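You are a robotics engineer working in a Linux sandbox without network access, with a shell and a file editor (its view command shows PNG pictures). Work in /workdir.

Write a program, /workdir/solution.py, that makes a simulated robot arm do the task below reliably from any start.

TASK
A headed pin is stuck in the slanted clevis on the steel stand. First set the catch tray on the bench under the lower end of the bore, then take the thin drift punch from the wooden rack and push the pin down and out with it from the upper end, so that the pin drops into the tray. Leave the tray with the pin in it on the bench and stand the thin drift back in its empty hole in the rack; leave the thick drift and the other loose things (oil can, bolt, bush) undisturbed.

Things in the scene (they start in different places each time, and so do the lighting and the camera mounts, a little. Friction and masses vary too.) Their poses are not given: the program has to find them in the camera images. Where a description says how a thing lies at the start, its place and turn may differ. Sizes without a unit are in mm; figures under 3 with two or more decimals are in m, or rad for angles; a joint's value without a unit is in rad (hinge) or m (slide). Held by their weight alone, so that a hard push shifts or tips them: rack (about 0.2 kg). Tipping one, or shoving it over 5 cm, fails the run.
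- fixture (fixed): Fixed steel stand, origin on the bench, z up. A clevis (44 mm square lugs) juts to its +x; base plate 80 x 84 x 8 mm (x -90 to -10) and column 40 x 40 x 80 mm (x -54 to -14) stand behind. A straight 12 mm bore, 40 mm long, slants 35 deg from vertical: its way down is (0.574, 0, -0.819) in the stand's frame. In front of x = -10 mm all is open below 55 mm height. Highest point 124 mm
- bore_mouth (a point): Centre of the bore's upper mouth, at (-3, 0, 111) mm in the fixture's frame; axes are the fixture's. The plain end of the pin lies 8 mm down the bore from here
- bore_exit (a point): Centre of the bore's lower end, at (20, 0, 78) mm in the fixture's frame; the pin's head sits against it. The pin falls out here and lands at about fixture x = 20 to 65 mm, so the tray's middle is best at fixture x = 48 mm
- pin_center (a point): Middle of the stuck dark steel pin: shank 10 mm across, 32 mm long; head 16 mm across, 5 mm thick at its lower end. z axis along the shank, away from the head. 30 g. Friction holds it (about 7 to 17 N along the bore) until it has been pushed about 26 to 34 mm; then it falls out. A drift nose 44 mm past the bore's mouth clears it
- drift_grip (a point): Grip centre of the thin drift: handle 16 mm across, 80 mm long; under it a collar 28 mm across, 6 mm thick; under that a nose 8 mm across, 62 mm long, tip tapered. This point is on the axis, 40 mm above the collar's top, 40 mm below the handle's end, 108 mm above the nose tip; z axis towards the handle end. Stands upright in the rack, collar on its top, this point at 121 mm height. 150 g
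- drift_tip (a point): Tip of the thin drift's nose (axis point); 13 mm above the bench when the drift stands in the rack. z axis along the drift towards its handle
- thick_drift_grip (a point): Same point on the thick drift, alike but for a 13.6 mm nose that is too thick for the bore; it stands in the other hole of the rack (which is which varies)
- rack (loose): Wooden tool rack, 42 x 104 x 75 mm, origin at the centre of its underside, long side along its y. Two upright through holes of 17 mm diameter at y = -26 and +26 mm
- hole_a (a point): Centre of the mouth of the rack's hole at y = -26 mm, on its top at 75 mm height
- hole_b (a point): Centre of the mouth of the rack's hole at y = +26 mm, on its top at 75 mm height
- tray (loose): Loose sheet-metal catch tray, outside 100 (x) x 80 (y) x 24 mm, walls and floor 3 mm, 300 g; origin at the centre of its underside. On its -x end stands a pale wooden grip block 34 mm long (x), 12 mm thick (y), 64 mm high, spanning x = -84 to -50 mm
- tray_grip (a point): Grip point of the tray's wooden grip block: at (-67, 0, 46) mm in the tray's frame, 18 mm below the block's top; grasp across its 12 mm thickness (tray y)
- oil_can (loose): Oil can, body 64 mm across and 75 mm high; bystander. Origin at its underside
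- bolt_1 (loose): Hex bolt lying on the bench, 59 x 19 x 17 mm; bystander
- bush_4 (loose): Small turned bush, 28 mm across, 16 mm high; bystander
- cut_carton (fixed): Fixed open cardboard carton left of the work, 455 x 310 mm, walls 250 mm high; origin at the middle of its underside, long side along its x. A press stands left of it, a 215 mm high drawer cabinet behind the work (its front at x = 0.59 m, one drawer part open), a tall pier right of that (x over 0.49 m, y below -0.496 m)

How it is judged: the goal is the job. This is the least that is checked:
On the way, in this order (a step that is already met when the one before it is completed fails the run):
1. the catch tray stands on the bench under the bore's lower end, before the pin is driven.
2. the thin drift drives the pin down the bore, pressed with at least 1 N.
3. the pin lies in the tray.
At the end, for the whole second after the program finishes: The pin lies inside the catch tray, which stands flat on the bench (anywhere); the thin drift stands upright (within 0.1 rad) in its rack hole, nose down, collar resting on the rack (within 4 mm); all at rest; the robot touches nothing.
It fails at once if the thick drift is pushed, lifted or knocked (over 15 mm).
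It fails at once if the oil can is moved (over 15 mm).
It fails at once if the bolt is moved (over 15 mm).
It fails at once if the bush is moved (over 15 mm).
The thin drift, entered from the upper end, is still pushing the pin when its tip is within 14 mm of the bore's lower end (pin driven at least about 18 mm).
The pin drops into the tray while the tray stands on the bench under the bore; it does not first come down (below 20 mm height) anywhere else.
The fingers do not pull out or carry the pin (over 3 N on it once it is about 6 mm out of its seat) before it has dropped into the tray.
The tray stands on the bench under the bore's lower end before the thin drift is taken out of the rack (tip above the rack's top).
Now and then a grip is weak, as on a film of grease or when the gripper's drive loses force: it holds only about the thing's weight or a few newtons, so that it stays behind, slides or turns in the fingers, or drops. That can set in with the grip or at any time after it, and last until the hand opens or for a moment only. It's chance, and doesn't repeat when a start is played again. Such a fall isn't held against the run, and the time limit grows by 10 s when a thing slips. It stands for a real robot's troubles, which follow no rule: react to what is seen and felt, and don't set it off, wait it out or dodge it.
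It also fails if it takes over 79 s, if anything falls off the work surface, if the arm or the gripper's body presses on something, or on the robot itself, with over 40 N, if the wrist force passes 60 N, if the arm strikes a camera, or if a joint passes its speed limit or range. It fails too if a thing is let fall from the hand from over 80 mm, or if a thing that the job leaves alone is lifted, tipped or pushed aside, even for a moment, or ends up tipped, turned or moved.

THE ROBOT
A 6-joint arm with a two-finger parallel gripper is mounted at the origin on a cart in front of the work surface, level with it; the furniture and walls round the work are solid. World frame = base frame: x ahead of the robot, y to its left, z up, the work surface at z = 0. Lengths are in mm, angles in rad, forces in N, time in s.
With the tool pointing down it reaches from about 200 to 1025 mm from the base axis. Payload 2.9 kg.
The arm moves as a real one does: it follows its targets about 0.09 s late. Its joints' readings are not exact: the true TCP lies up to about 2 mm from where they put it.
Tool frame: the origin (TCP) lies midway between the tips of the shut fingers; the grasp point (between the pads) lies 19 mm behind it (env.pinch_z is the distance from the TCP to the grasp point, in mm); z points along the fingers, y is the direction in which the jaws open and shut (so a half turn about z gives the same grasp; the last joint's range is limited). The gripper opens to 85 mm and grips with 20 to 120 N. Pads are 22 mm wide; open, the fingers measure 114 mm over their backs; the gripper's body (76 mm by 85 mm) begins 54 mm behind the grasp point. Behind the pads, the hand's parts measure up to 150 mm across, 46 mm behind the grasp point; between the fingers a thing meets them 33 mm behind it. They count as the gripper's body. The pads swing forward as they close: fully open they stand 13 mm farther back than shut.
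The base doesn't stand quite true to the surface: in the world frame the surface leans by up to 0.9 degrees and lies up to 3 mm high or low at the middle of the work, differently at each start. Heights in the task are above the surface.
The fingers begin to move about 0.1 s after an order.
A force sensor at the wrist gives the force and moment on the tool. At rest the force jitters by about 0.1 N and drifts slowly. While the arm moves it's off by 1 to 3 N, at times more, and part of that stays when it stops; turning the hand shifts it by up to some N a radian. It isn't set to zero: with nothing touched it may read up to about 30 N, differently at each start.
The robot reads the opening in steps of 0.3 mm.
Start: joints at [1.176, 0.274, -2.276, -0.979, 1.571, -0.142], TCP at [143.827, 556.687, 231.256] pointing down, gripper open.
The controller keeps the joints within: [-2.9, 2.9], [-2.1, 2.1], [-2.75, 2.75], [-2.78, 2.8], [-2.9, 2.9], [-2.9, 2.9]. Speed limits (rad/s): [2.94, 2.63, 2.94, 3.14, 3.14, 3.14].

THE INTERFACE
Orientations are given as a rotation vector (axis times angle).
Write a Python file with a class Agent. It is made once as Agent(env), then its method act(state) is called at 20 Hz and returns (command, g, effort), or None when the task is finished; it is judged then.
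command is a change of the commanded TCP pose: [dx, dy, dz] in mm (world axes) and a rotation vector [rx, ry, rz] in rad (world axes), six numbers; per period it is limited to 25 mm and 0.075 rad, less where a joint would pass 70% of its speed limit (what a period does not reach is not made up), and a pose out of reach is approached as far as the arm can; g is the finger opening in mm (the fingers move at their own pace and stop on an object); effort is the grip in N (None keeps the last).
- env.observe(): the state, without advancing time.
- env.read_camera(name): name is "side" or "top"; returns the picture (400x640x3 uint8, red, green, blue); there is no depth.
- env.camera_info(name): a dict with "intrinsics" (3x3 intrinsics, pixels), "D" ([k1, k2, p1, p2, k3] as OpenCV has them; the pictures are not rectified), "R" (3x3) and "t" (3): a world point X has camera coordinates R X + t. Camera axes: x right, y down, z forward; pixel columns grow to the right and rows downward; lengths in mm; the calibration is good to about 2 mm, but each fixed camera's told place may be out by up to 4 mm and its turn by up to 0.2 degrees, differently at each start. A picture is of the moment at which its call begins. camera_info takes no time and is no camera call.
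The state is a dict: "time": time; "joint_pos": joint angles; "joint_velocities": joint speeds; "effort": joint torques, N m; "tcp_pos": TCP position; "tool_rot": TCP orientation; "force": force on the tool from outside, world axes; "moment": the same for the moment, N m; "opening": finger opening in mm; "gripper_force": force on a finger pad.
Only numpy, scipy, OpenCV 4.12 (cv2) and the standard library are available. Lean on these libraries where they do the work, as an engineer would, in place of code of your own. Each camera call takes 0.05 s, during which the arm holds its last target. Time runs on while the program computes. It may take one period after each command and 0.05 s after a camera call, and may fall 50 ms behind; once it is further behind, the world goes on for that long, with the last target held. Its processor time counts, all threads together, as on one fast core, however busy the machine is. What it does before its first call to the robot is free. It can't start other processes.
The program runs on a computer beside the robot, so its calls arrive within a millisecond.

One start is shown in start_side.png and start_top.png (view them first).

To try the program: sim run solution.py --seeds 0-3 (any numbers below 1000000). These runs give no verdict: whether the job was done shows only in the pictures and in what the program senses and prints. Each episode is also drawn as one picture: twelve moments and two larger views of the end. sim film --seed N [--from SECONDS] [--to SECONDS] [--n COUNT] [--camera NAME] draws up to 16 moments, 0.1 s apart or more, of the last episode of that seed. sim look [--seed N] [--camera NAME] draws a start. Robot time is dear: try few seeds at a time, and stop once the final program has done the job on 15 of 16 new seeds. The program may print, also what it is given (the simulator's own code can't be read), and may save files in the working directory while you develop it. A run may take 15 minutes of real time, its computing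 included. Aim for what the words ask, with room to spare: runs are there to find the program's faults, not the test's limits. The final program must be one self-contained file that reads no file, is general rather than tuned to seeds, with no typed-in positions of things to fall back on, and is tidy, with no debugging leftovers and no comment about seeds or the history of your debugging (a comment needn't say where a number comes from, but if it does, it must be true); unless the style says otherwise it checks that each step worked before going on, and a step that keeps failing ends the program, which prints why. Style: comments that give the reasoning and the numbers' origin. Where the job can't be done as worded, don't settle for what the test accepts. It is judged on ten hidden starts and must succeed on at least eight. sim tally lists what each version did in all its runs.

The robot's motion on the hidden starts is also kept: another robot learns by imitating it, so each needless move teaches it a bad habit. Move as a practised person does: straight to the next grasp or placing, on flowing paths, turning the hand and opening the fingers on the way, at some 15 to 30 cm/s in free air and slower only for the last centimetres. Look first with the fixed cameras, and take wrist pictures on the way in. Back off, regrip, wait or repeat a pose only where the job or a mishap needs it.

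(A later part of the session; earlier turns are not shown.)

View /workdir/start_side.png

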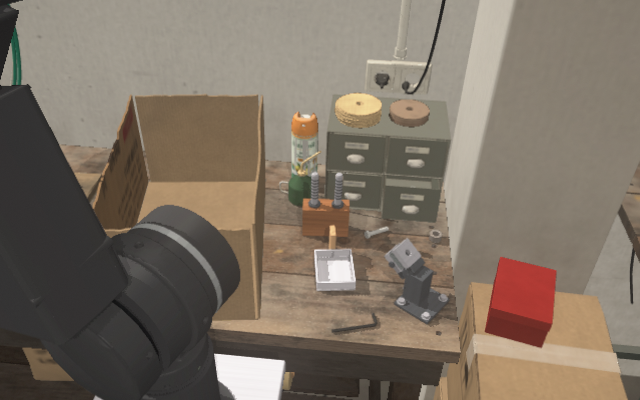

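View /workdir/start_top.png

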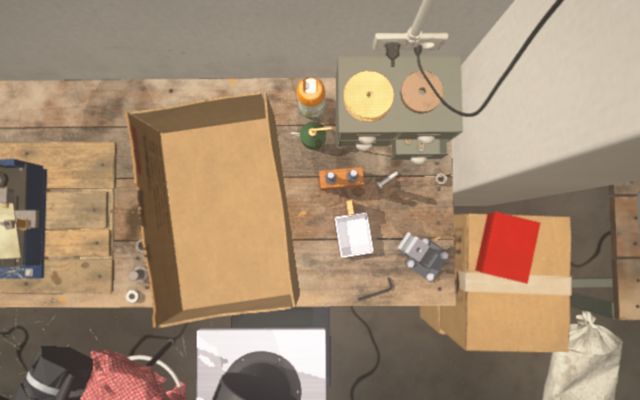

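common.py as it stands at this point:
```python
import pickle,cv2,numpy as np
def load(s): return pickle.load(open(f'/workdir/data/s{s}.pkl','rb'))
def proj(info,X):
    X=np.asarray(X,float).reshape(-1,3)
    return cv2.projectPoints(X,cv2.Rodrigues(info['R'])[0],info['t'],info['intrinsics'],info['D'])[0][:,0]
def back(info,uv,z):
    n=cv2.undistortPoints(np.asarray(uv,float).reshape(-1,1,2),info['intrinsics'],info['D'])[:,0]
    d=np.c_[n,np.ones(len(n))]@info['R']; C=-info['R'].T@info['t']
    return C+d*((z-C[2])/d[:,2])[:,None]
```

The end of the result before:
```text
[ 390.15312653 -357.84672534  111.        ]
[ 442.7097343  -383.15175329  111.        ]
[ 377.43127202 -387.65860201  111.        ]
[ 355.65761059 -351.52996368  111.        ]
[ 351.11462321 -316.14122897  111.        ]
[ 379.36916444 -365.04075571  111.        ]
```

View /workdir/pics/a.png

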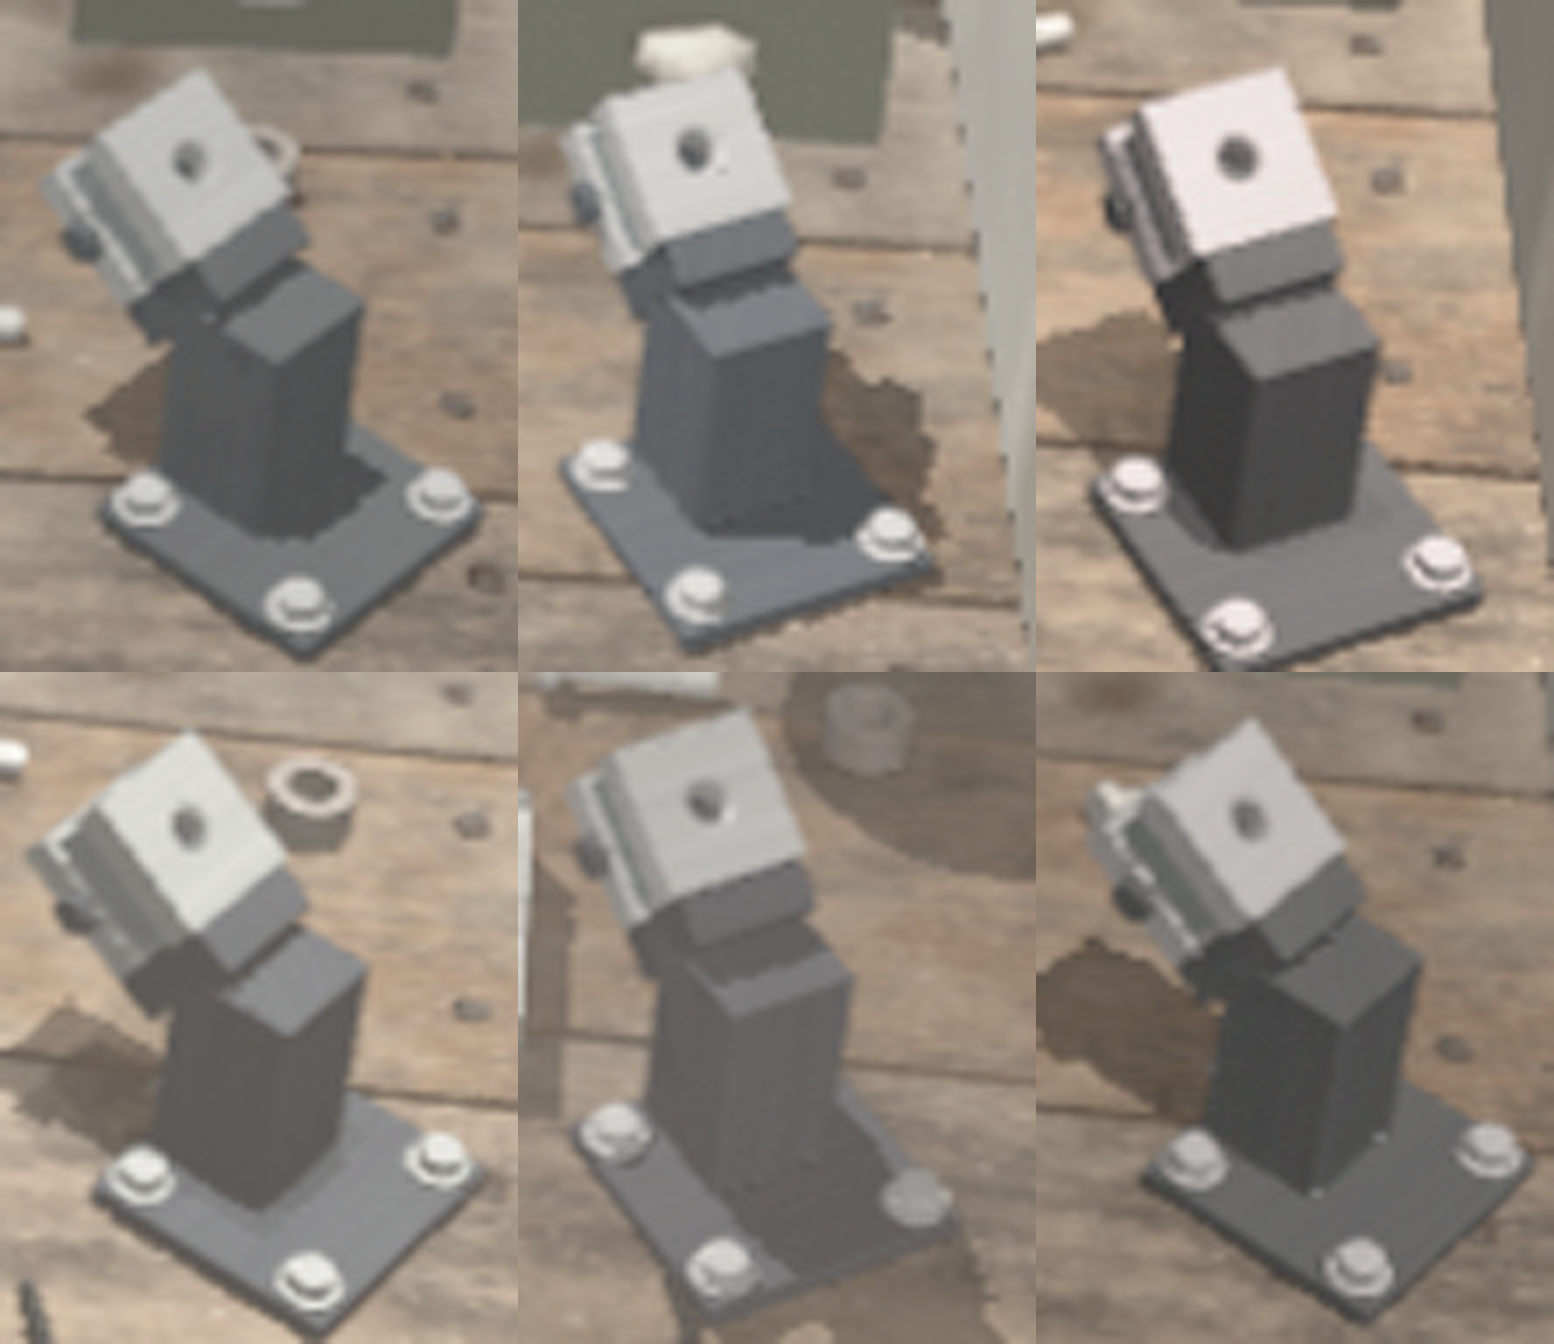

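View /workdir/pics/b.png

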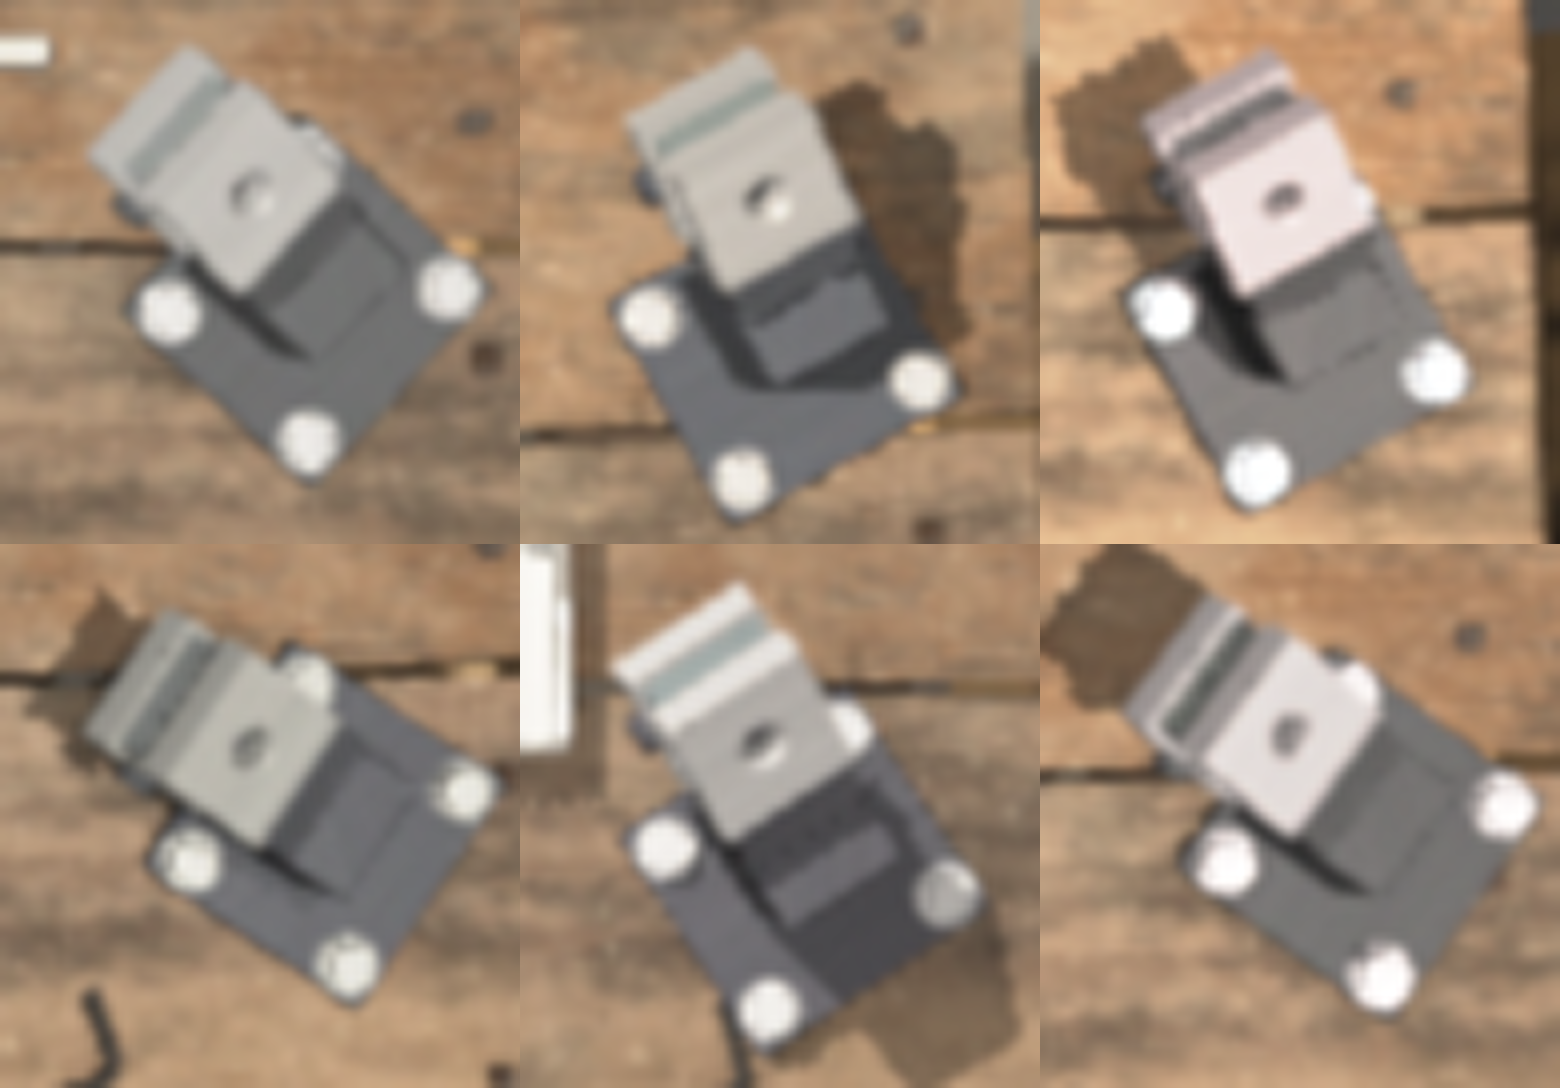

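```bash
cd /workdir; cat > exp1.py <<'E'
import numpy as np, pickle, time
from scipy.spatial.transform import Rotation as Rot
def down(yaw): return Rot.from_euler('z',yaw)*Rot.from_rotvec([np.pi,0,0])
class Agent:
    def __init__(s, env):
        s.env=env; s.g=85; s.log=[]; s.shots=[]; s.gen=None
    def act(s, st):
        s.st=st
        if s.gen is None:
            s.p=st['tcp_pos'].copy(); s.R=Rot.from_rotvec(st['tool_rot']); s.gen=s.main()
        try: p,R=next(s.gen)
        except StopIteration:
            pickle.dump((s.log,s.shots,{c:s.env.camera_info(c) for c in('side','top')}),open('/workdir/data/exp1.pkl','wb')); return None
        c=np.r_[p-s.p,(R*s.R.inv()).as_rotvec()]; s.p,s.R=p,R
        s.log.append(dict(st,cp=p,cR=R.as_rotvec(),g=s.g))
        return c,s.g,60
    def mv(s,p,R,T):
        p0,R0=s.p,s.R; rv=(R*R0.inv()).as_rotvec(); n=int(T*20)
        for i in range(1,n+1):
            u=i/n; u=u**3*(10-15*u+6*u*u)
            yield p0+(np.array(p)-p0)*u, Rot.from_rotvec(rv*u)*R0
    def hold(s,n):
        for i in range(n): yield s.p,s.R
    def shot(s):
        yield from s.hold(8)
        s.shots.append((s.env.observe(),s.env.read_camera('side'),s.env.read_camera('top')))
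    def main(s):
        yield from s.shot()
        yield from s.mv([160,500,320],s.R,1)
        s.g=34
        yield from s.mv([420,-170,310],down(0),3.5)
        yield from s.shot()
        yield from s.mv([440,-200,110],down(0),1.5)
        yield from s.shot()
        yield from s.mv([440,-300,130],down(.7),1.5)
        yield from s.shot()
        yield from s.mv([530,-200,200],down(0),1.5)
        yield from s.shot()
        for d in ([0,3,0],[0,-6,0],[0,3,0]):
            yield from s.mv(s.p+d,s.R,.4)
            yield from s.hold(8)
        s.g=16
        a=np.array([.574*.707,.574*.707,-.819])
        Rb=Rot.align_vectors([a],[[0,0,-1]])[0]*down(0)
        yield from s.mv(np.array([390,-358,111])-a*120,Rb,2)
        yield from s.shot()
        yield from s.mv(s.p+a*50,Rb,2)
        yield from s.shot()
        yield from s.mv(s.p-a*50,Rb,1)
        yield from s.mv([420,-170,310],down(-.5),2)
        yield from s.shot()
E
sim run exp1.py --seeds 0; python3 - <<'E'
from common import *
log,shots,info=pickle.load(open('data/exp1.pkl','rb'))
rows=[]
for st,a,b in shots[1:7]:
    o=[]
    for c,im in(('side',a),('top',b)):
        im=cv2.resize(im[:,180:520,::-1],None,fx=1.5,fy=1.5,interpolation=cv2.INTER_CUBIC)
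        u=(proj(info[c],st['tcp_pos'])[0]-[180,0]+.5)*1.5
        cv2.circle(im,tuple(u.astype(int)),2,(0,0,255),-1); o.append(im)
    rows.append(o)
cv2.imwrite('pics/a.png',np.vstack([np.hstack([r[0] for r in rows[i*3:i*3+3]]) for i in range(2)]))
cv2.imwrite('pics/b.png',np.vstack([np.hstack([r[1] for r in rows[i*3:i*3+3]]) for i in range(2)]))
np.set_printoptions(precision=2,suppress=True,linewidth=200)
for l in log[::4]: print('%.2f'%l['time'],l['tcp_pos'],l['cp']-l['tcp_pos'],l['force'],l['moment'].round(3),l['joint_pos'],l['opening'])
E
```

View /workdir/pics/a.png

View /workdir/pics/b.png

```text
seed 0: ran (23.7 s)
  peaks (forces smoothed over 0.04 s; joint_speed as a share of its limit): {'wrist_N': 1.2, 'joint_speed': 0.4}
seed 0 drawn, picture: /workdir/pics/film_19_0.png
1 run
0.00 [143.69 556.36 230.8 ] [0. 0. 0.] [ 2.54  4.64 -7.76] [ 0.12 -0.15 -0.05] [ 1.18  0.27 -2.28 -0.98  1.57 -0.14] 85.544
0.20 [143.69 556.36 230.8 ] [-0. -0. -0.] [ 2.35  4.6  -7.93] [ 0.11 -0.15 -0.06] [ 1.18  0.27 -2.28 -0.98  1.57 -0.14] 84.952
0.40 [143.69 556.36 230.79] [ 0.02 -0.07  0.11] [ 2.55  4.67 -7.71] [ 0.12 -0.16 -0.05] [ 1.18  0.27 -2.28 -0.98  1.57 -0.14] 84.952
0.70 [143.61 556.17 230.86] [ 1.77 -5.64  9.17] [ 2.29  5.   -7.86] [ 0.15 -0.16 -0.05] [ 1.18  0.27 -2.28 -0.98  1.57 -0.14] 84.952
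0.90 [145.98 547.92 245.33] [  4.35 -14.5   21.76] [ 2.06  4.85 -8.57] [ 0.16 -0.16 -0.06] [ 1.17  0.23 -2.28 -0.93  1.57 -0.15] 84.952
1.10 [151.76 528.68 277.72] [  4.41 -15.42  21.3 ] [ 2.53  4.86 -8.17] [ 0.13 -0.15 -0.05] [ 1.14  0.12 -2.28 -0.83  1.57 -0.18] 84.952
1.30 [155.94 507.4  305.89] [ 3.63 -5.9  11.73] [ 1.59  4.17 -7.88] [ 0.1  -0.14 -0.06] [ 1.12  0.03 -2.28 -0.73  1.57 -0.2 ] 84.952
1.50 [158.9  499.96 319.9 ] [1.11 0.02 0.1 ] [ 2.51  4.89 -7.52] [ 0.11 -0.16 -0.05] [ 1.11 -0.01 -2.27 -0.69  1.57 -0.21] 84.952
1.70 [159.76 499.88 320.51] [ 1.09 -2.07 -0.54] [ 2.34  4.82 -8.11] [ 0.13 -0.14 -0.06] [ 1.11 -0.01 -2.27 -0.69  1.57 -0.21] 72.81599999999999
1.90 [162.9  498.61 321.35] [  1.61 -10.24  -1.52] [ 2.75  5.22 -7.91] [ 0.15 -0.15 -0.05] [ 1.1  -0.02 -2.27 -0.69  1.57 -0.21] 43.51199999999999
2.10 [167.45 484.62 320.84] [  4.91 -16.47  -1.31] [ 2.26  5.07 -7.5 ] [ 0.14 -0.14 -0.05] [ 1.08 -0.04 -2.3  -0.69  1.57 -0.21] 34.04
2.30 [176.32 459.13 319.92] [  8.67 -23.53  -0.88] [ 2.83  5.85 -7.36] [ 0.14 -0.15 -0.06] [ 1.04 -0.09 -2.34 -0.68  1.57 -0.2 ] 34.04
2.50 [190.45 422.38 319.25] [ 11.95 -31.64  -0.88] [ 3.16  4.77 -8.22] [ 0.13 -0.17 -0.06] [ 0.97 -0.16 -2.4  -0.67  1.57 -0.2 ] 34.04
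2.70 [208.99 373.84 318.26] [ 15.07 -38.91  -0.72] [ 4.32  5.22 -8.82] [ 0.1  -0.2  -0.05] [ 0.87 -0.25 -2.46 -0.64  1.57 -0.2 ] 34.04
2.90 [231.43 315.12 317.3 ] [ 17.6  -44.53  -0.72] [ 5.88  3.15 -7.47] [ 0.08 -0.23 -0.06] [ 0.73 -0.36 -2.53 -0.6   1.57 -0.22] 34.04
3.10 [256.99 248.96 316.66] [ 19.12 -48.15  -1.13] [ 7.26  4.26 -7.32] [ 0.04 -0.25 -0.07] [ 0.54 -0.47 -2.58 -0.53  1.57 -0.28] 34.04
3.30 [284.55 178.5  316.46] [ 19.35 -49.32  -1.99] [ 7.42  1.59 -8.29] [ 0.01 -0.27 -0.07] [ 0.32 -0.56 -2.6  -0.48  1.57 -0.36] 34.04
3.50 [312.02 106.96 316.06] [ 18.95 -47.55  -2.63] [ 9.23  1.7  -8.76] [-0.02 -0.32 -0.08] [ 0.08 -0.58 -2.61 -0.47  1.57 -0.46] 34.04
3.70 [334.1   38.92 312.88] [ 21.84 -43.86  -0.41] [ 8.63 -0.66 -7.49] [-0.09 -0.3  -0.08] [-0.13 -0.55 -2.61 -0.5   1.57 -0.53] 34.04
3.90 [357.1  -22.22 310.56] [ 20.5  -38.52   1.07] [ 9.44 -1.66 -8.96] [-0.12 -0.31 -0.09] [-0.29 -0.46 -2.59 -0.56  1.57 -0.57] 34.04
4.10 [377.46 -74.21 309.83] [ 17.55 -31.38   1.13] [ 9.79 -2.74 -7.89] [-0.17 -0.33 -0.09] [-0.41 -0.36 -2.55 -0.61  1.57 -0.58] 34.04
4.30 [ 393.45 -114.88  309.38] [ 14.19 -23.27   1.09] [10.   -3.04 -7.75] [-0.18 -0.33 -0.09] [-0.48 -0.28 -2.51 -0.65  1.57 -0.58] 34.04
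4.50 [ 406.4  -144.    310.21] [  9.08 -14.36  -0.03] [ 9.69 -3.24 -8.23] [-0.2  -0.31 -0.1 ] [-0.53 -0.22 -2.48 -0.68  1.57 -0.58] 34.04
4.70 [ 415.98 -161.6   310.29] [ 3.17 -6.21 -0.25] [ 9.6  -3.77 -7.54] [-0.2  -0.32 -0.09] [-0.55 -0.18 -2.45 -0.69  1.57 -0.57] 34.04
4.90 [ 419.16 -168.28  310.11] [ 0.83 -1.7  -0.11] [ 9.8  -3.44 -7.96] [-0.19 -0.31 -0.1 ] [-0.56 -0.17 -2.44 -0.7   1.57 -0.57] 34.04
5.10 [ 419.86 -169.37  310.53] [ 0.14 -0.63 -0.53] [ 9.48 -3.34 -8.06] [-0.18 -0.31 -0.09] [-0.56 -0.17 -2.44 -0.7   1.57 -0.57] 34.04
5.30 [ 420.01 -169.46  310.74] [-0.01 -0.54 -0.74] [ 9.63 -3.29 -8.06] [-0.19 -0.3  -0.1 ] [-0.56 -0.17 -2.44 -0.7   1.57 -0.56] 34.04
5.60 [ 420.12 -169.54  310.19] [ 0.05 -0.72 -1.9 ] [ 9.48 -3.27 -7.94] [-0.17 -0.3  -0.1 ] [-0.56 -0.17 -2.44 -0.7   1.57 -0.56] 34.04
5.80 [ 423.84 -172.71  310.54] [ -2.11   0.11 -17.89] [ 9.81 -3.31 -6.96] [-0.17 -0.3  -0.09] [-0.57 -0.15 -2.44 -0.72  1.57 -0.56] 34.04
6.00 [ 426.67 -176.35  289.89] [ -1.44  -1.5  -32.21] [10.43 -2.73 -6.79] [-0.17 -0.3  -0.1 ] [-0.57 -0.1  -2.47 -0.82  1.57 -0.56] 34.04
6.20 [ 430.77 -182.43  249.78] [ -0.77  -2.57 -39.78] [ 9.56 -3.5  -6.93] [-0.17 -0.31 -0.1 ] [-0.58  0.03 -2.53 -1.01  1.57 -0.57] 34.04
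6.40 [ 435.06 -189.51  198.85] [ -0.29  -2.64 -36.53] [ 9.35 -3.42 -8.3 ] [-0.17 -0.3  -0.1 ] [-0.58  0.22 -2.58 -1.24  1.57 -0.57] 34.04
6.60 [ 438.43 -195.65  150.87] [ -0.17  -1.75 -23.52] [ 9.32 -4.17 -8.38] [-0.2  -0.31 -0.1 ] [-0.59  0.42 -2.6  -1.45  1.57 -0.58] 34.04
6.80 [ 440.28 -199.4   119.27] [-0.45 -0.34 -7.55] [ 9.37 -3.69 -8.53] [-0.19 -0.31 -0.09] [-0.59  0.55 -2.6  -1.58  1.57 -0.59] 34.04
7.00 [ 440.75 -200.45  109.53] [-0.75  0.45  0.47] [ 9.45 -3.23 -8.2 ] [-0.19 -0.3  -0.1 ] [-0.6   0.59 -2.6  -1.62  1.57 -0.59] 34.04
7.20 [ 440.8  -200.48  109.95] [-0.8   0.48  0.05] [ 9.65 -3.1  -7.86] [-0.17 -0.31 -0.1 ] [-0.6   0.59 -2.6  -1.62  1.57 -0.59] 34.04
7.40 [ 439.79 -199.79  109.49] [ 0.21 -0.25  0.51] [ 9.78 -3.57 -7.87] [-0.19 -0.32 -0.1 ] [-0.6   0.59 -2.6  -1.62  1.57 -0.59] 34.04
7.70 [ 439.78 -199.82  109.52] [ 0.22 -3.73  1.19] [ 9.86 -3.02 -8.33] [-0.17 -0.33 -0.1 ] [-0.6   0.59 -2.6  -1.62  1.57 -0.6 ] 34.04
7.90 [ 437.6  -203.88  110.8 ] [  2.4  -12.43   2.46] [ 9.56 -1.84 -7.67] [-0.14 -0.31 -0.09] [-0.61  0.58 -2.6  -1.61  1.57 -0.66] 34.04
8.10 [ 437.17 -219.15  113.66] [  2.83 -18.5    3.87] [ 9.6  -1.5  -7.57] [-0.13 -0.33 -0.1 ] [-0.63  0.57 -2.58 -1.58  1.57 -0.79] 34.04
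8.30 [ 437.44 -242.34  118.37] [  2.56 -20.02   4.1 ] [ 9.54 -0.74 -7.88] [-0.09 -0.31 -0.09] [-0.67  0.55 -2.55 -1.53  1.57 -0.99] 34.04
8.50 [ 437.7  -266.91  123.44] [  2.3  -16.78   3.3 ] [ 8.36  1.   -7.89] [-0.05 -0.3  -0.08] [-0.71  0.53 -2.52 -1.48  1.57 -1.2 ] 34.04
8.70 [ 437.91 -286.23  127.4 ] [  2.09 -10.22   1.89] [ 7.57  1.01 -7.48] [-0.02 -0.29 -0.08] [-0.74  0.52 -2.49 -1.44  1.57 -1.36] 34.04
8.90 [ 437.99 -296.02  129.29] [ 2.01 -3.95  0.7 ] [ 7.12  1.69 -8.08] [-0.01 -0.27 -0.07] [-0.75  0.52 -2.47 -1.42  1.57 -1.44] 34.04
9.10 [ 439.28 -298.72  129.99] [ 0.72 -1.28  0.01] [ 6.88  2.11 -7.96] [-0.01 -0.28 -0.07] [-0.75  0.52 -2.47 -1.41  1.57 -1.45] 34.04
9.30 [ 439.76 -299.16  130.15] [ 0.24 -0.84 -0.15] [ 7.06  2.11 -7.77] [ 0.01 -0.27 -0.07] [-0.75  0.52 -2.46 -1.41  1.57 -1.45] 34.04
9.60 [ 440.08 -299.47  130.29] [0.69 0.33 0.31] [ 7.16  2.13 -7.77] [ 0.01 -0.27 -0.07] [-0.75  0.52 -2.46 -1.41  1.57 -1.45] 34.04
9.80 [ 440.66 -298.99  131.64] [7.15 7.66 4.43] [ 6.97  1.76 -7.88] [-0.03 -0.26 -0.07] [-0.75  0.51 -2.46 -1.4   1.57 -1.43] 34.04
10.00 [ 450.01 -288.59  138.97] [13.53 14.75  9.34] [ 7.36  1.99 -8.67] [-0.04 -0.26 -0.07] [-0.72  0.49 -2.45 -1.37  1.57 -1.33] 34.04
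10.20 [ 468.13 -268.69  153.1 ] [16.87 18.69 11.9 ] [ 7.79  0.98 -8.74] [-0.07 -0.29 -0.08] [-0.67  0.45 -2.43 -1.31  1.57 -1.14] 34.04
10.40 [ 490.71 -244.28  170.98] [15.74 18.12 10.71] [ 8.7  -0.35 -7.39] [-0.09 -0.32 -0.08] [-0.61  0.4  -2.4  -1.23  1.57 -0.91] 34.04
10.60 [ 511.5  -221.93  187.44] [10.69 13.26  6.49] [10.07 -2.55 -7.56] [-0.14 -0.32 -0.09] [-0.56  0.36 -2.36 -1.16  1.57 -0.7 ] 34.04
10.80 [ 525.07 -207.32  198.08] [4.16 6.46 1.32] [ 9.24 -3.63 -7.54] [-0.16 -0.33 -0.1 ] [-0.52  0.34 -2.34 -1.12  1.57 -0.56] 34.04
11.00 [ 529.63 -201.74  201.21] [ 0.37  1.74 -1.21] [10.03 -3.35 -8.2 ] [-0.18 -0.32 -0.1 ] [-0.51  0.34 -2.33 -1.1   1.57 -0.51] 34.04
11.20 [ 529.91 -200.46  200.97] [ 0.09  0.46 -0.97] [ 9.39 -3.47 -8.16] [-0.2  -0.29 -0.1 ] [-0.51  0.34 -2.33 -1.1   1.57 -0.51] 34.04
11.40 [ 530.14 -199.84  200.97] [-0.14 -0.11 -0.97] [ 9.25 -3.63 -7.95] [-0.19 -0.29 -0.1 ] [-0.51  0.34 -2.33 -1.1   1.57 -0.51] 34.04
11.70 [ 530.39 -199.17  200.97] [-0.39  1.35 -0.97] [ 9.44 -3.72 -8.06] [-0.2  -0.29 -0.1 ] [-0.5   0.34 -2.33 -1.1   1.57 -0.5 ] 34.04
11.90 [ 531.13 -197.2   200.97] [-1.13  0.2  -0.97] [10.07 -3.54 -8.07] [-0.19 -0.32 -0.11] [-0.5   0.34 -2.33 -1.1   1.57 -0.5 ] 34.04
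12.10 [ 531.24 -196.89  200.96] [-1.24 -0.11 -0.96] [ 9.88 -3.62 -8.12] [-0.19 -0.32 -0.1 ] [-0.5   0.34 -2.33 -1.1   1.57 -0.5 ] 34.04
12.30 [ 531.24 -196.89  200.96] [-1.24 -0.21 -0.96] [ 9.84 -3.41 -8.12] [-0.2  -0.32 -0.1 ] [-0.5   0.34 -2.33 -1.1   1.57 -0.5 ] 34.04
12.50 [ 531.24 -196.89  200.97] [-1.24 -4.46 -0.97] [10.03 -3.53 -7.9 ] [-0.2  -0.32 -0.11] [-0.5   0.34 -2.33 -1.1   1.57 -0.5 ] 34.04
12.70 [ 530.34 -199.29  200.96] [-0.34 -3.71 -0.96] [ 9.67 -3.65 -7.88] [-0.19 -0.31 -0.1 ] [-0.5   0.34 -2.33 -1.1   1.57 -0.5 ] 34.04
12.90 [ 529.57 -201.33  200.96] [ 0.43 -1.67 -0.96] [ 9.83 -3.23 -7.75] [-0.18 -0.32 -0.1 ] [-0.51  0.34 -2.33 -1.1   1.57 -0.51] 34.04
13.10 [ 529.39 -201.81  200.97] [ 0.61 -1.14 -0.97] [ 9.96 -3.29 -7.89] [-0.19 -0.31 -0.1 ] [-0.51  0.34 -2.33 -1.1   1.57 -0.51] 34.04
13.30 [ 530.03 -202.5   201.62] [-0.03  1.68 -1.62] [ 9.81 -3.85 -8.11] [-0.2  -0.3  -0.09] [-0.51  0.34 -2.33 -1.1   1.57 -0.51] 34.04
13.50 [ 530.02 -202.6   201.65] [-0.02  2.6  -1.65] [ 9.45 -3.58 -7.82] [-0.2 -0.3 -0.1] [-0.51  0.34 -2.33 -1.1   1.57 -0.51] 34.04
13.70 [ 530.32 -201.81  201.65] [-0.32  1.81 -1.65] [ 9.62 -3.61 -7.92] [-0.19 -0.3  -0.1 ] [-0.51  0.34 -2.33 -1.1   1.57 -0.51] 34.04
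13.90 [ 530.77 -200.62  201.59] [-0.8   0.59 -1.59] [ 9.48 -3.32 -7.46] [-0.18 -0.31 -0.1 ] [-0.51  0.34 -2.33 -1.1   1.57 -0.51] 34.04
14.10 [ 530.69 -200.32  200.78] [-3.72 -3.   -0.63] [ 9.44 -3.14 -7.62] [-0.17 -0.3  -0.09] [-0.51  0.34 -2.33 -1.1   1.57 -0.51] 20.72
14.30 [ 525.39 -203.69  198.37] [-10.28 -12.63   2.37] [10.18 -2.49 -7.4 ] [-0.16 -0.32 -0.1 ] [-0.52  0.34 -2.34 -1.11  1.59 -0.52] 15.983999999999998
14.50 [ 508.1  -221.06  196.17] [-15.4  -19.8    5.67] [10.22 -2.18 -6.9 ] [-0.2  -0.28 -0.12] [-0.59  0.33 -2.37 -1.14  1.64 -0.59] 15.983999999999998
14.70 [ 482.58 -248.83  197.68] [-20.79 -25.89   5.67] [10.06 -2.94 -7.35] [-0.26 -0.22 -0.14] [-0.69  0.32 -2.41 -1.16  1.72 -0.69] 15.983999999999998
14.90 [ 450.63 -285.41  200.57] [-23.81 -27.62   4.51] [ 8.9  -3.75 -6.79] [-0.32 -0.13 -0.17] [-0.83  0.29 -2.44 -1.14  1.83 -0.83] 15.983999999999998
15.10 [ 412.75 -320.33  199.31] [-19.51 -29.48   7.41] [ 8.89 -2.23 -5.04] [-0.36 -0.01 -0.2 ] [-0.97  0.26 -2.44 -1.05  1.93 -0.99] 15.983999999999998
15.30 [ 380.87 -355.13  201.03] [-14.73 -24.36   7.03] [ 8.63 -4.02 -5.11] [-0.44  0.04 -0.24] [-1.1   0.25 -2.4  -0.9   2.02 -1.13] 15.983999999999998
15.50 [ 357.22 -382.59  202.97] [ -8.27 -15.73   5.94] [ 9.23 -4.45 -3.92] [-0.47  0.11 -0.25] [-1.19  0.24 -2.34 -0.77  2.07 -1.25] 15.983999999999998
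15.70 [ 343.77 -398.59  205.37] [-1.76 -7.33  3.87] [ 9.01 -4.01 -3.64] [-0.46  0.13 -0.26] [-1.24  0.24 -2.31 -0.68  2.1  -1.31] 15.983999999999998
15.90 [ 340.76 -404.7   207.76] [ 0.54 -2.    1.52] [ 9.11 -3.84 -3.95] [-0.46  0.14 -0.26] [-1.25  0.24 -2.29 -0.65  2.11 -1.34] 15.983999999999998
16.10 [ 341.06 -405.25  208.27] [ 0.24 -1.45  1.01] [ 9.34 -3.4  -3.8 ] [-0.45  0.13 -0.25] [-1.25  0.24 -2.28 -0.65  2.11 -1.34] 15.983999999999998
16.30 [ 341.31 -405.87  208.74] [-0.   -0.83  0.53] [ 9.19 -3.85 -3.94] [-0.45  0.13 -0.26] [-1.25  0.24 -2.28 -0.65  2.11 -1.34] 15.983999999999998
16.60 [ 341.4  -406.06  208.9 ] [ 0.23 -0.31 -0.28] [ 9.03 -3.71 -3.71] [-0.46  0.13 -0.26] [-1.25  0.24 -2.28 -0.65  2.11 -1.34] 15.983999999999998
16.80 [ 341.5  -406.13  209.  ] [ 1.4   1.03 -2.95] [ 9.04 -3.16 -4.36] [-0.45  0.15 -0.23] [-1.25  0.24 -2.28 -0.65  2.11 -1.34] 15.983999999999998
17.00 [ 343.45 -409.42  211.49] [  1.87   6.73 -10.3 ] [ 9.03 -4.39 -3.17] [-0.46  0.12 -0.27] [-1.25  0.24 -2.28 -0.67  2.11 -1.34] 15.983999999999998
17.20 [ 346.13 -402.87  201.96] [ 2.51  3.51 -7.48] [ 9.28 -4.22 -4.1 ] [-0.46  0.14 -0.26] [-1.24  0.26 -2.3  -0.69  2.11 -1.33] 15.983999999999998
17.40 [ 349.99 -398.14  192.71] [ 2.4   2.53 -5.82] [ 8.73 -4.09 -3.91] [-0.46  0.14 -0.26] [-1.23  0.28 -2.31 -0.73  2.12 -1.32] 15.983999999999998
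17.60 [ 353.82 -394.02  184.84] [ 2.19  2.03 -5.24] [ 8.92 -3.68 -4.6 ] [-0.46  0.14 -0.25] [-1.23  0.3  -2.33 -0.77  2.12 -1.31] 15.983999999999998
17.80 [ 357.22 -390.47  177.75] [ 1.7   1.39 -4.03] [ 9.2  -3.73 -3.42] [-0.44  0.14 -0.26] [-1.22  0.32 -2.34 -0.8   2.12 -1.3 ] 15.983999999999998
18.00 [ 359.77 -387.88  172.49] [ 1.    0.65 -2.5 ] [ 9.01 -3.58 -3.63] [-0.45  0.12 -0.26] [-1.21  0.33 -2.35 -0.83  2.12 -1.29] 15.983999999999998
18.20 [ 361.24 -386.48  169.62] [ 0.28 -0.01 -1.13] [ 8.96 -4.17 -4.22] [-0.47  0.14 -0.27] [-1.21  0.34 -2.35 -0.85  2.12 -1.29] 15.983999999999998
18.40 [ 361.71 -386.12  168.86] [-0.11 -0.28 -0.53] [ 9.24 -4.22 -3.9 ] [-0.47  0.13 -0.26] [-1.21  0.35 -2.36 -0.85  2.12 -1.29] 15.983999999999998
18.60 [ 361.74 -386.17  168.9 ] [-0.15 -0.24 -0.57] [ 8.99 -4.24 -3.57] [-0.47  0.13 -0.26] [-1.21  0.35 -2.36 -0.85  2.12 -1.29] 15.983999999999998
18.80 [ 361.74 -386.18  168.9 ] [-0.17 -0.25 -0.52] [ 9.12 -4.27 -3.97] [-0.46  0.13 -0.26] [-1.21  0.35 -2.36 -0.85  2.12 -1.29] 15.983999999999998
19.10 [ 361.74 -386.17  168.9 ] [-2.25 -2.33  3.67] [ 9.26 -4.22 -3.74] [-0.46  0.13 -0.26] [-1.21  0.35 -2.36 -0.85  2.12 -1.29] 15.983999999999998
19.30 [ 358.33 -382.16  168.81] [ -4.99 -12.51  16.18] [ 8.49 -3.31 -4.98] [-0.46  0.17 -0.24] [-1.21  0.33 -2.35 -0.81  2.12 -1.29] 15.983999999999998
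19.50 [ 353.18 -392.82  187.66] [-7.1  -9.1  11.99] [ 9.29 -3.8  -3.8 ] [-0.47  0.12 -0.27] [-1.23  0.29 -2.32 -0.74  2.12 -1.31] 15.983999999999998
19.70 [ 346.43 -400.22  201.8 ] [-4.58 -5.94  6.39] [ 9.2  -4.2  -4.15] [-0.46  0.13 -0.26] [-1.24  0.26 -2.3  -0.68  2.12 -1.33] 15.983999999999998
19.90 [ 342.55 -405.44  209.17] [-1.24 -1.22  0.13] [ 8.68 -4.02 -3.57] [-0.45  0.12 -0.27] [-1.25  0.24 -2.28 -0.65  2.11 -1.34] 15.983999999999998
20.10 [ 341.68 -405.76  209.26] [0.89 2.86 1.64] [ 9.23 -3.75 -4.01] [-0.45  0.13 -0.25] [-1.25  0.24 -2.28 -0.65  2.11 -1.34] 15.983999999999998
20.30 [ 342.8  -404.13  214.46] [ 4.72 16.11  2.77] [ 9.06 -4.46 -3.58] [-0.48  0.12 -0.28] [-1.25  0.23 -2.3  -0.67  2.1  -1.3 ] 15.983999999999998
20.50 [ 348.86 -383.19  221.47] [ 8.   23.28  7.72] [ 8.43 -5.1  -4.77] [-0.47  0.12 -0.26] [-1.21  0.19 -2.36 -0.75  2.07 -1.2 ] 15.983999999999998
20.70 [ 359.43 -351.08  234.74] [10.32 29.94 10.95] [10.02 -5.13 -6.01] [-0.45  0.06 -0.24] [-1.14  0.12 -2.43 -0.84  2.01 -1.04] 15.983999999999998
20.90 [ 372.87 -309.32  251.59] [11.46 32.05 12.77] [ 9.36 -5.75 -6.83] [-0.41  0.   -0.22] [-1.03  0.05 -2.5  -0.92  1.92 -0.82] 15.983999999999998
21.10 [ 388.4  -265.86  271.68] [ 9.94 30.72 10.6 ] [10.45 -5.99 -5.56] [-0.37 -0.1  -0.2 ] [-0.89 -0.04 -2.52 -0.93  1.81 -0.58] 15.983999999999998
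21.30 [ 399.34 -222.47  285.44] [10.3  21.32 11.31] [ 8.67 -5.29 -7.77] [-0.31 -0.13 -0.15] [-0.76 -0.1  -2.52 -0.87  1.71 -0.36] 15.983999999999998
21.50 [ 410.5  -192.68  299.73] [ 6.31 13.09  6.19] [ 9.41 -6.91 -7.78] [-0.3  -0.24 -0.13] [-0.65 -0.15 -2.48 -0.79  1.63 -0.2 ] 15.983999999999998
21.70 [ 416.75 -175.47  307.44] [2.96 4.59 2.18] [ 8.74 -7.55 -7.53] [-0.29 -0.25 -0.12] [-0.59 -0.16 -2.45 -0.73  1.59 -0.1 ] 15.983999999999998
21.90 [ 419.14 -170.2   309.86] [0.86 0.2  0.14] [ 8.89 -7.69 -7.54] [-0.32 -0.25 -0.11] [-0.57 -0.17 -2.44 -0.7   1.57 -0.07] 15.983999999999998
22.10 [ 419.42 -170.07  310.18] [ 0.58  0.07 -0.18] [ 8.6  -7.76 -7.61] [-0.32 -0.24 -0.11] [-0.57 -0.17 -2.44 -0.7   1.57 -0.07] 15.983999999999998
```

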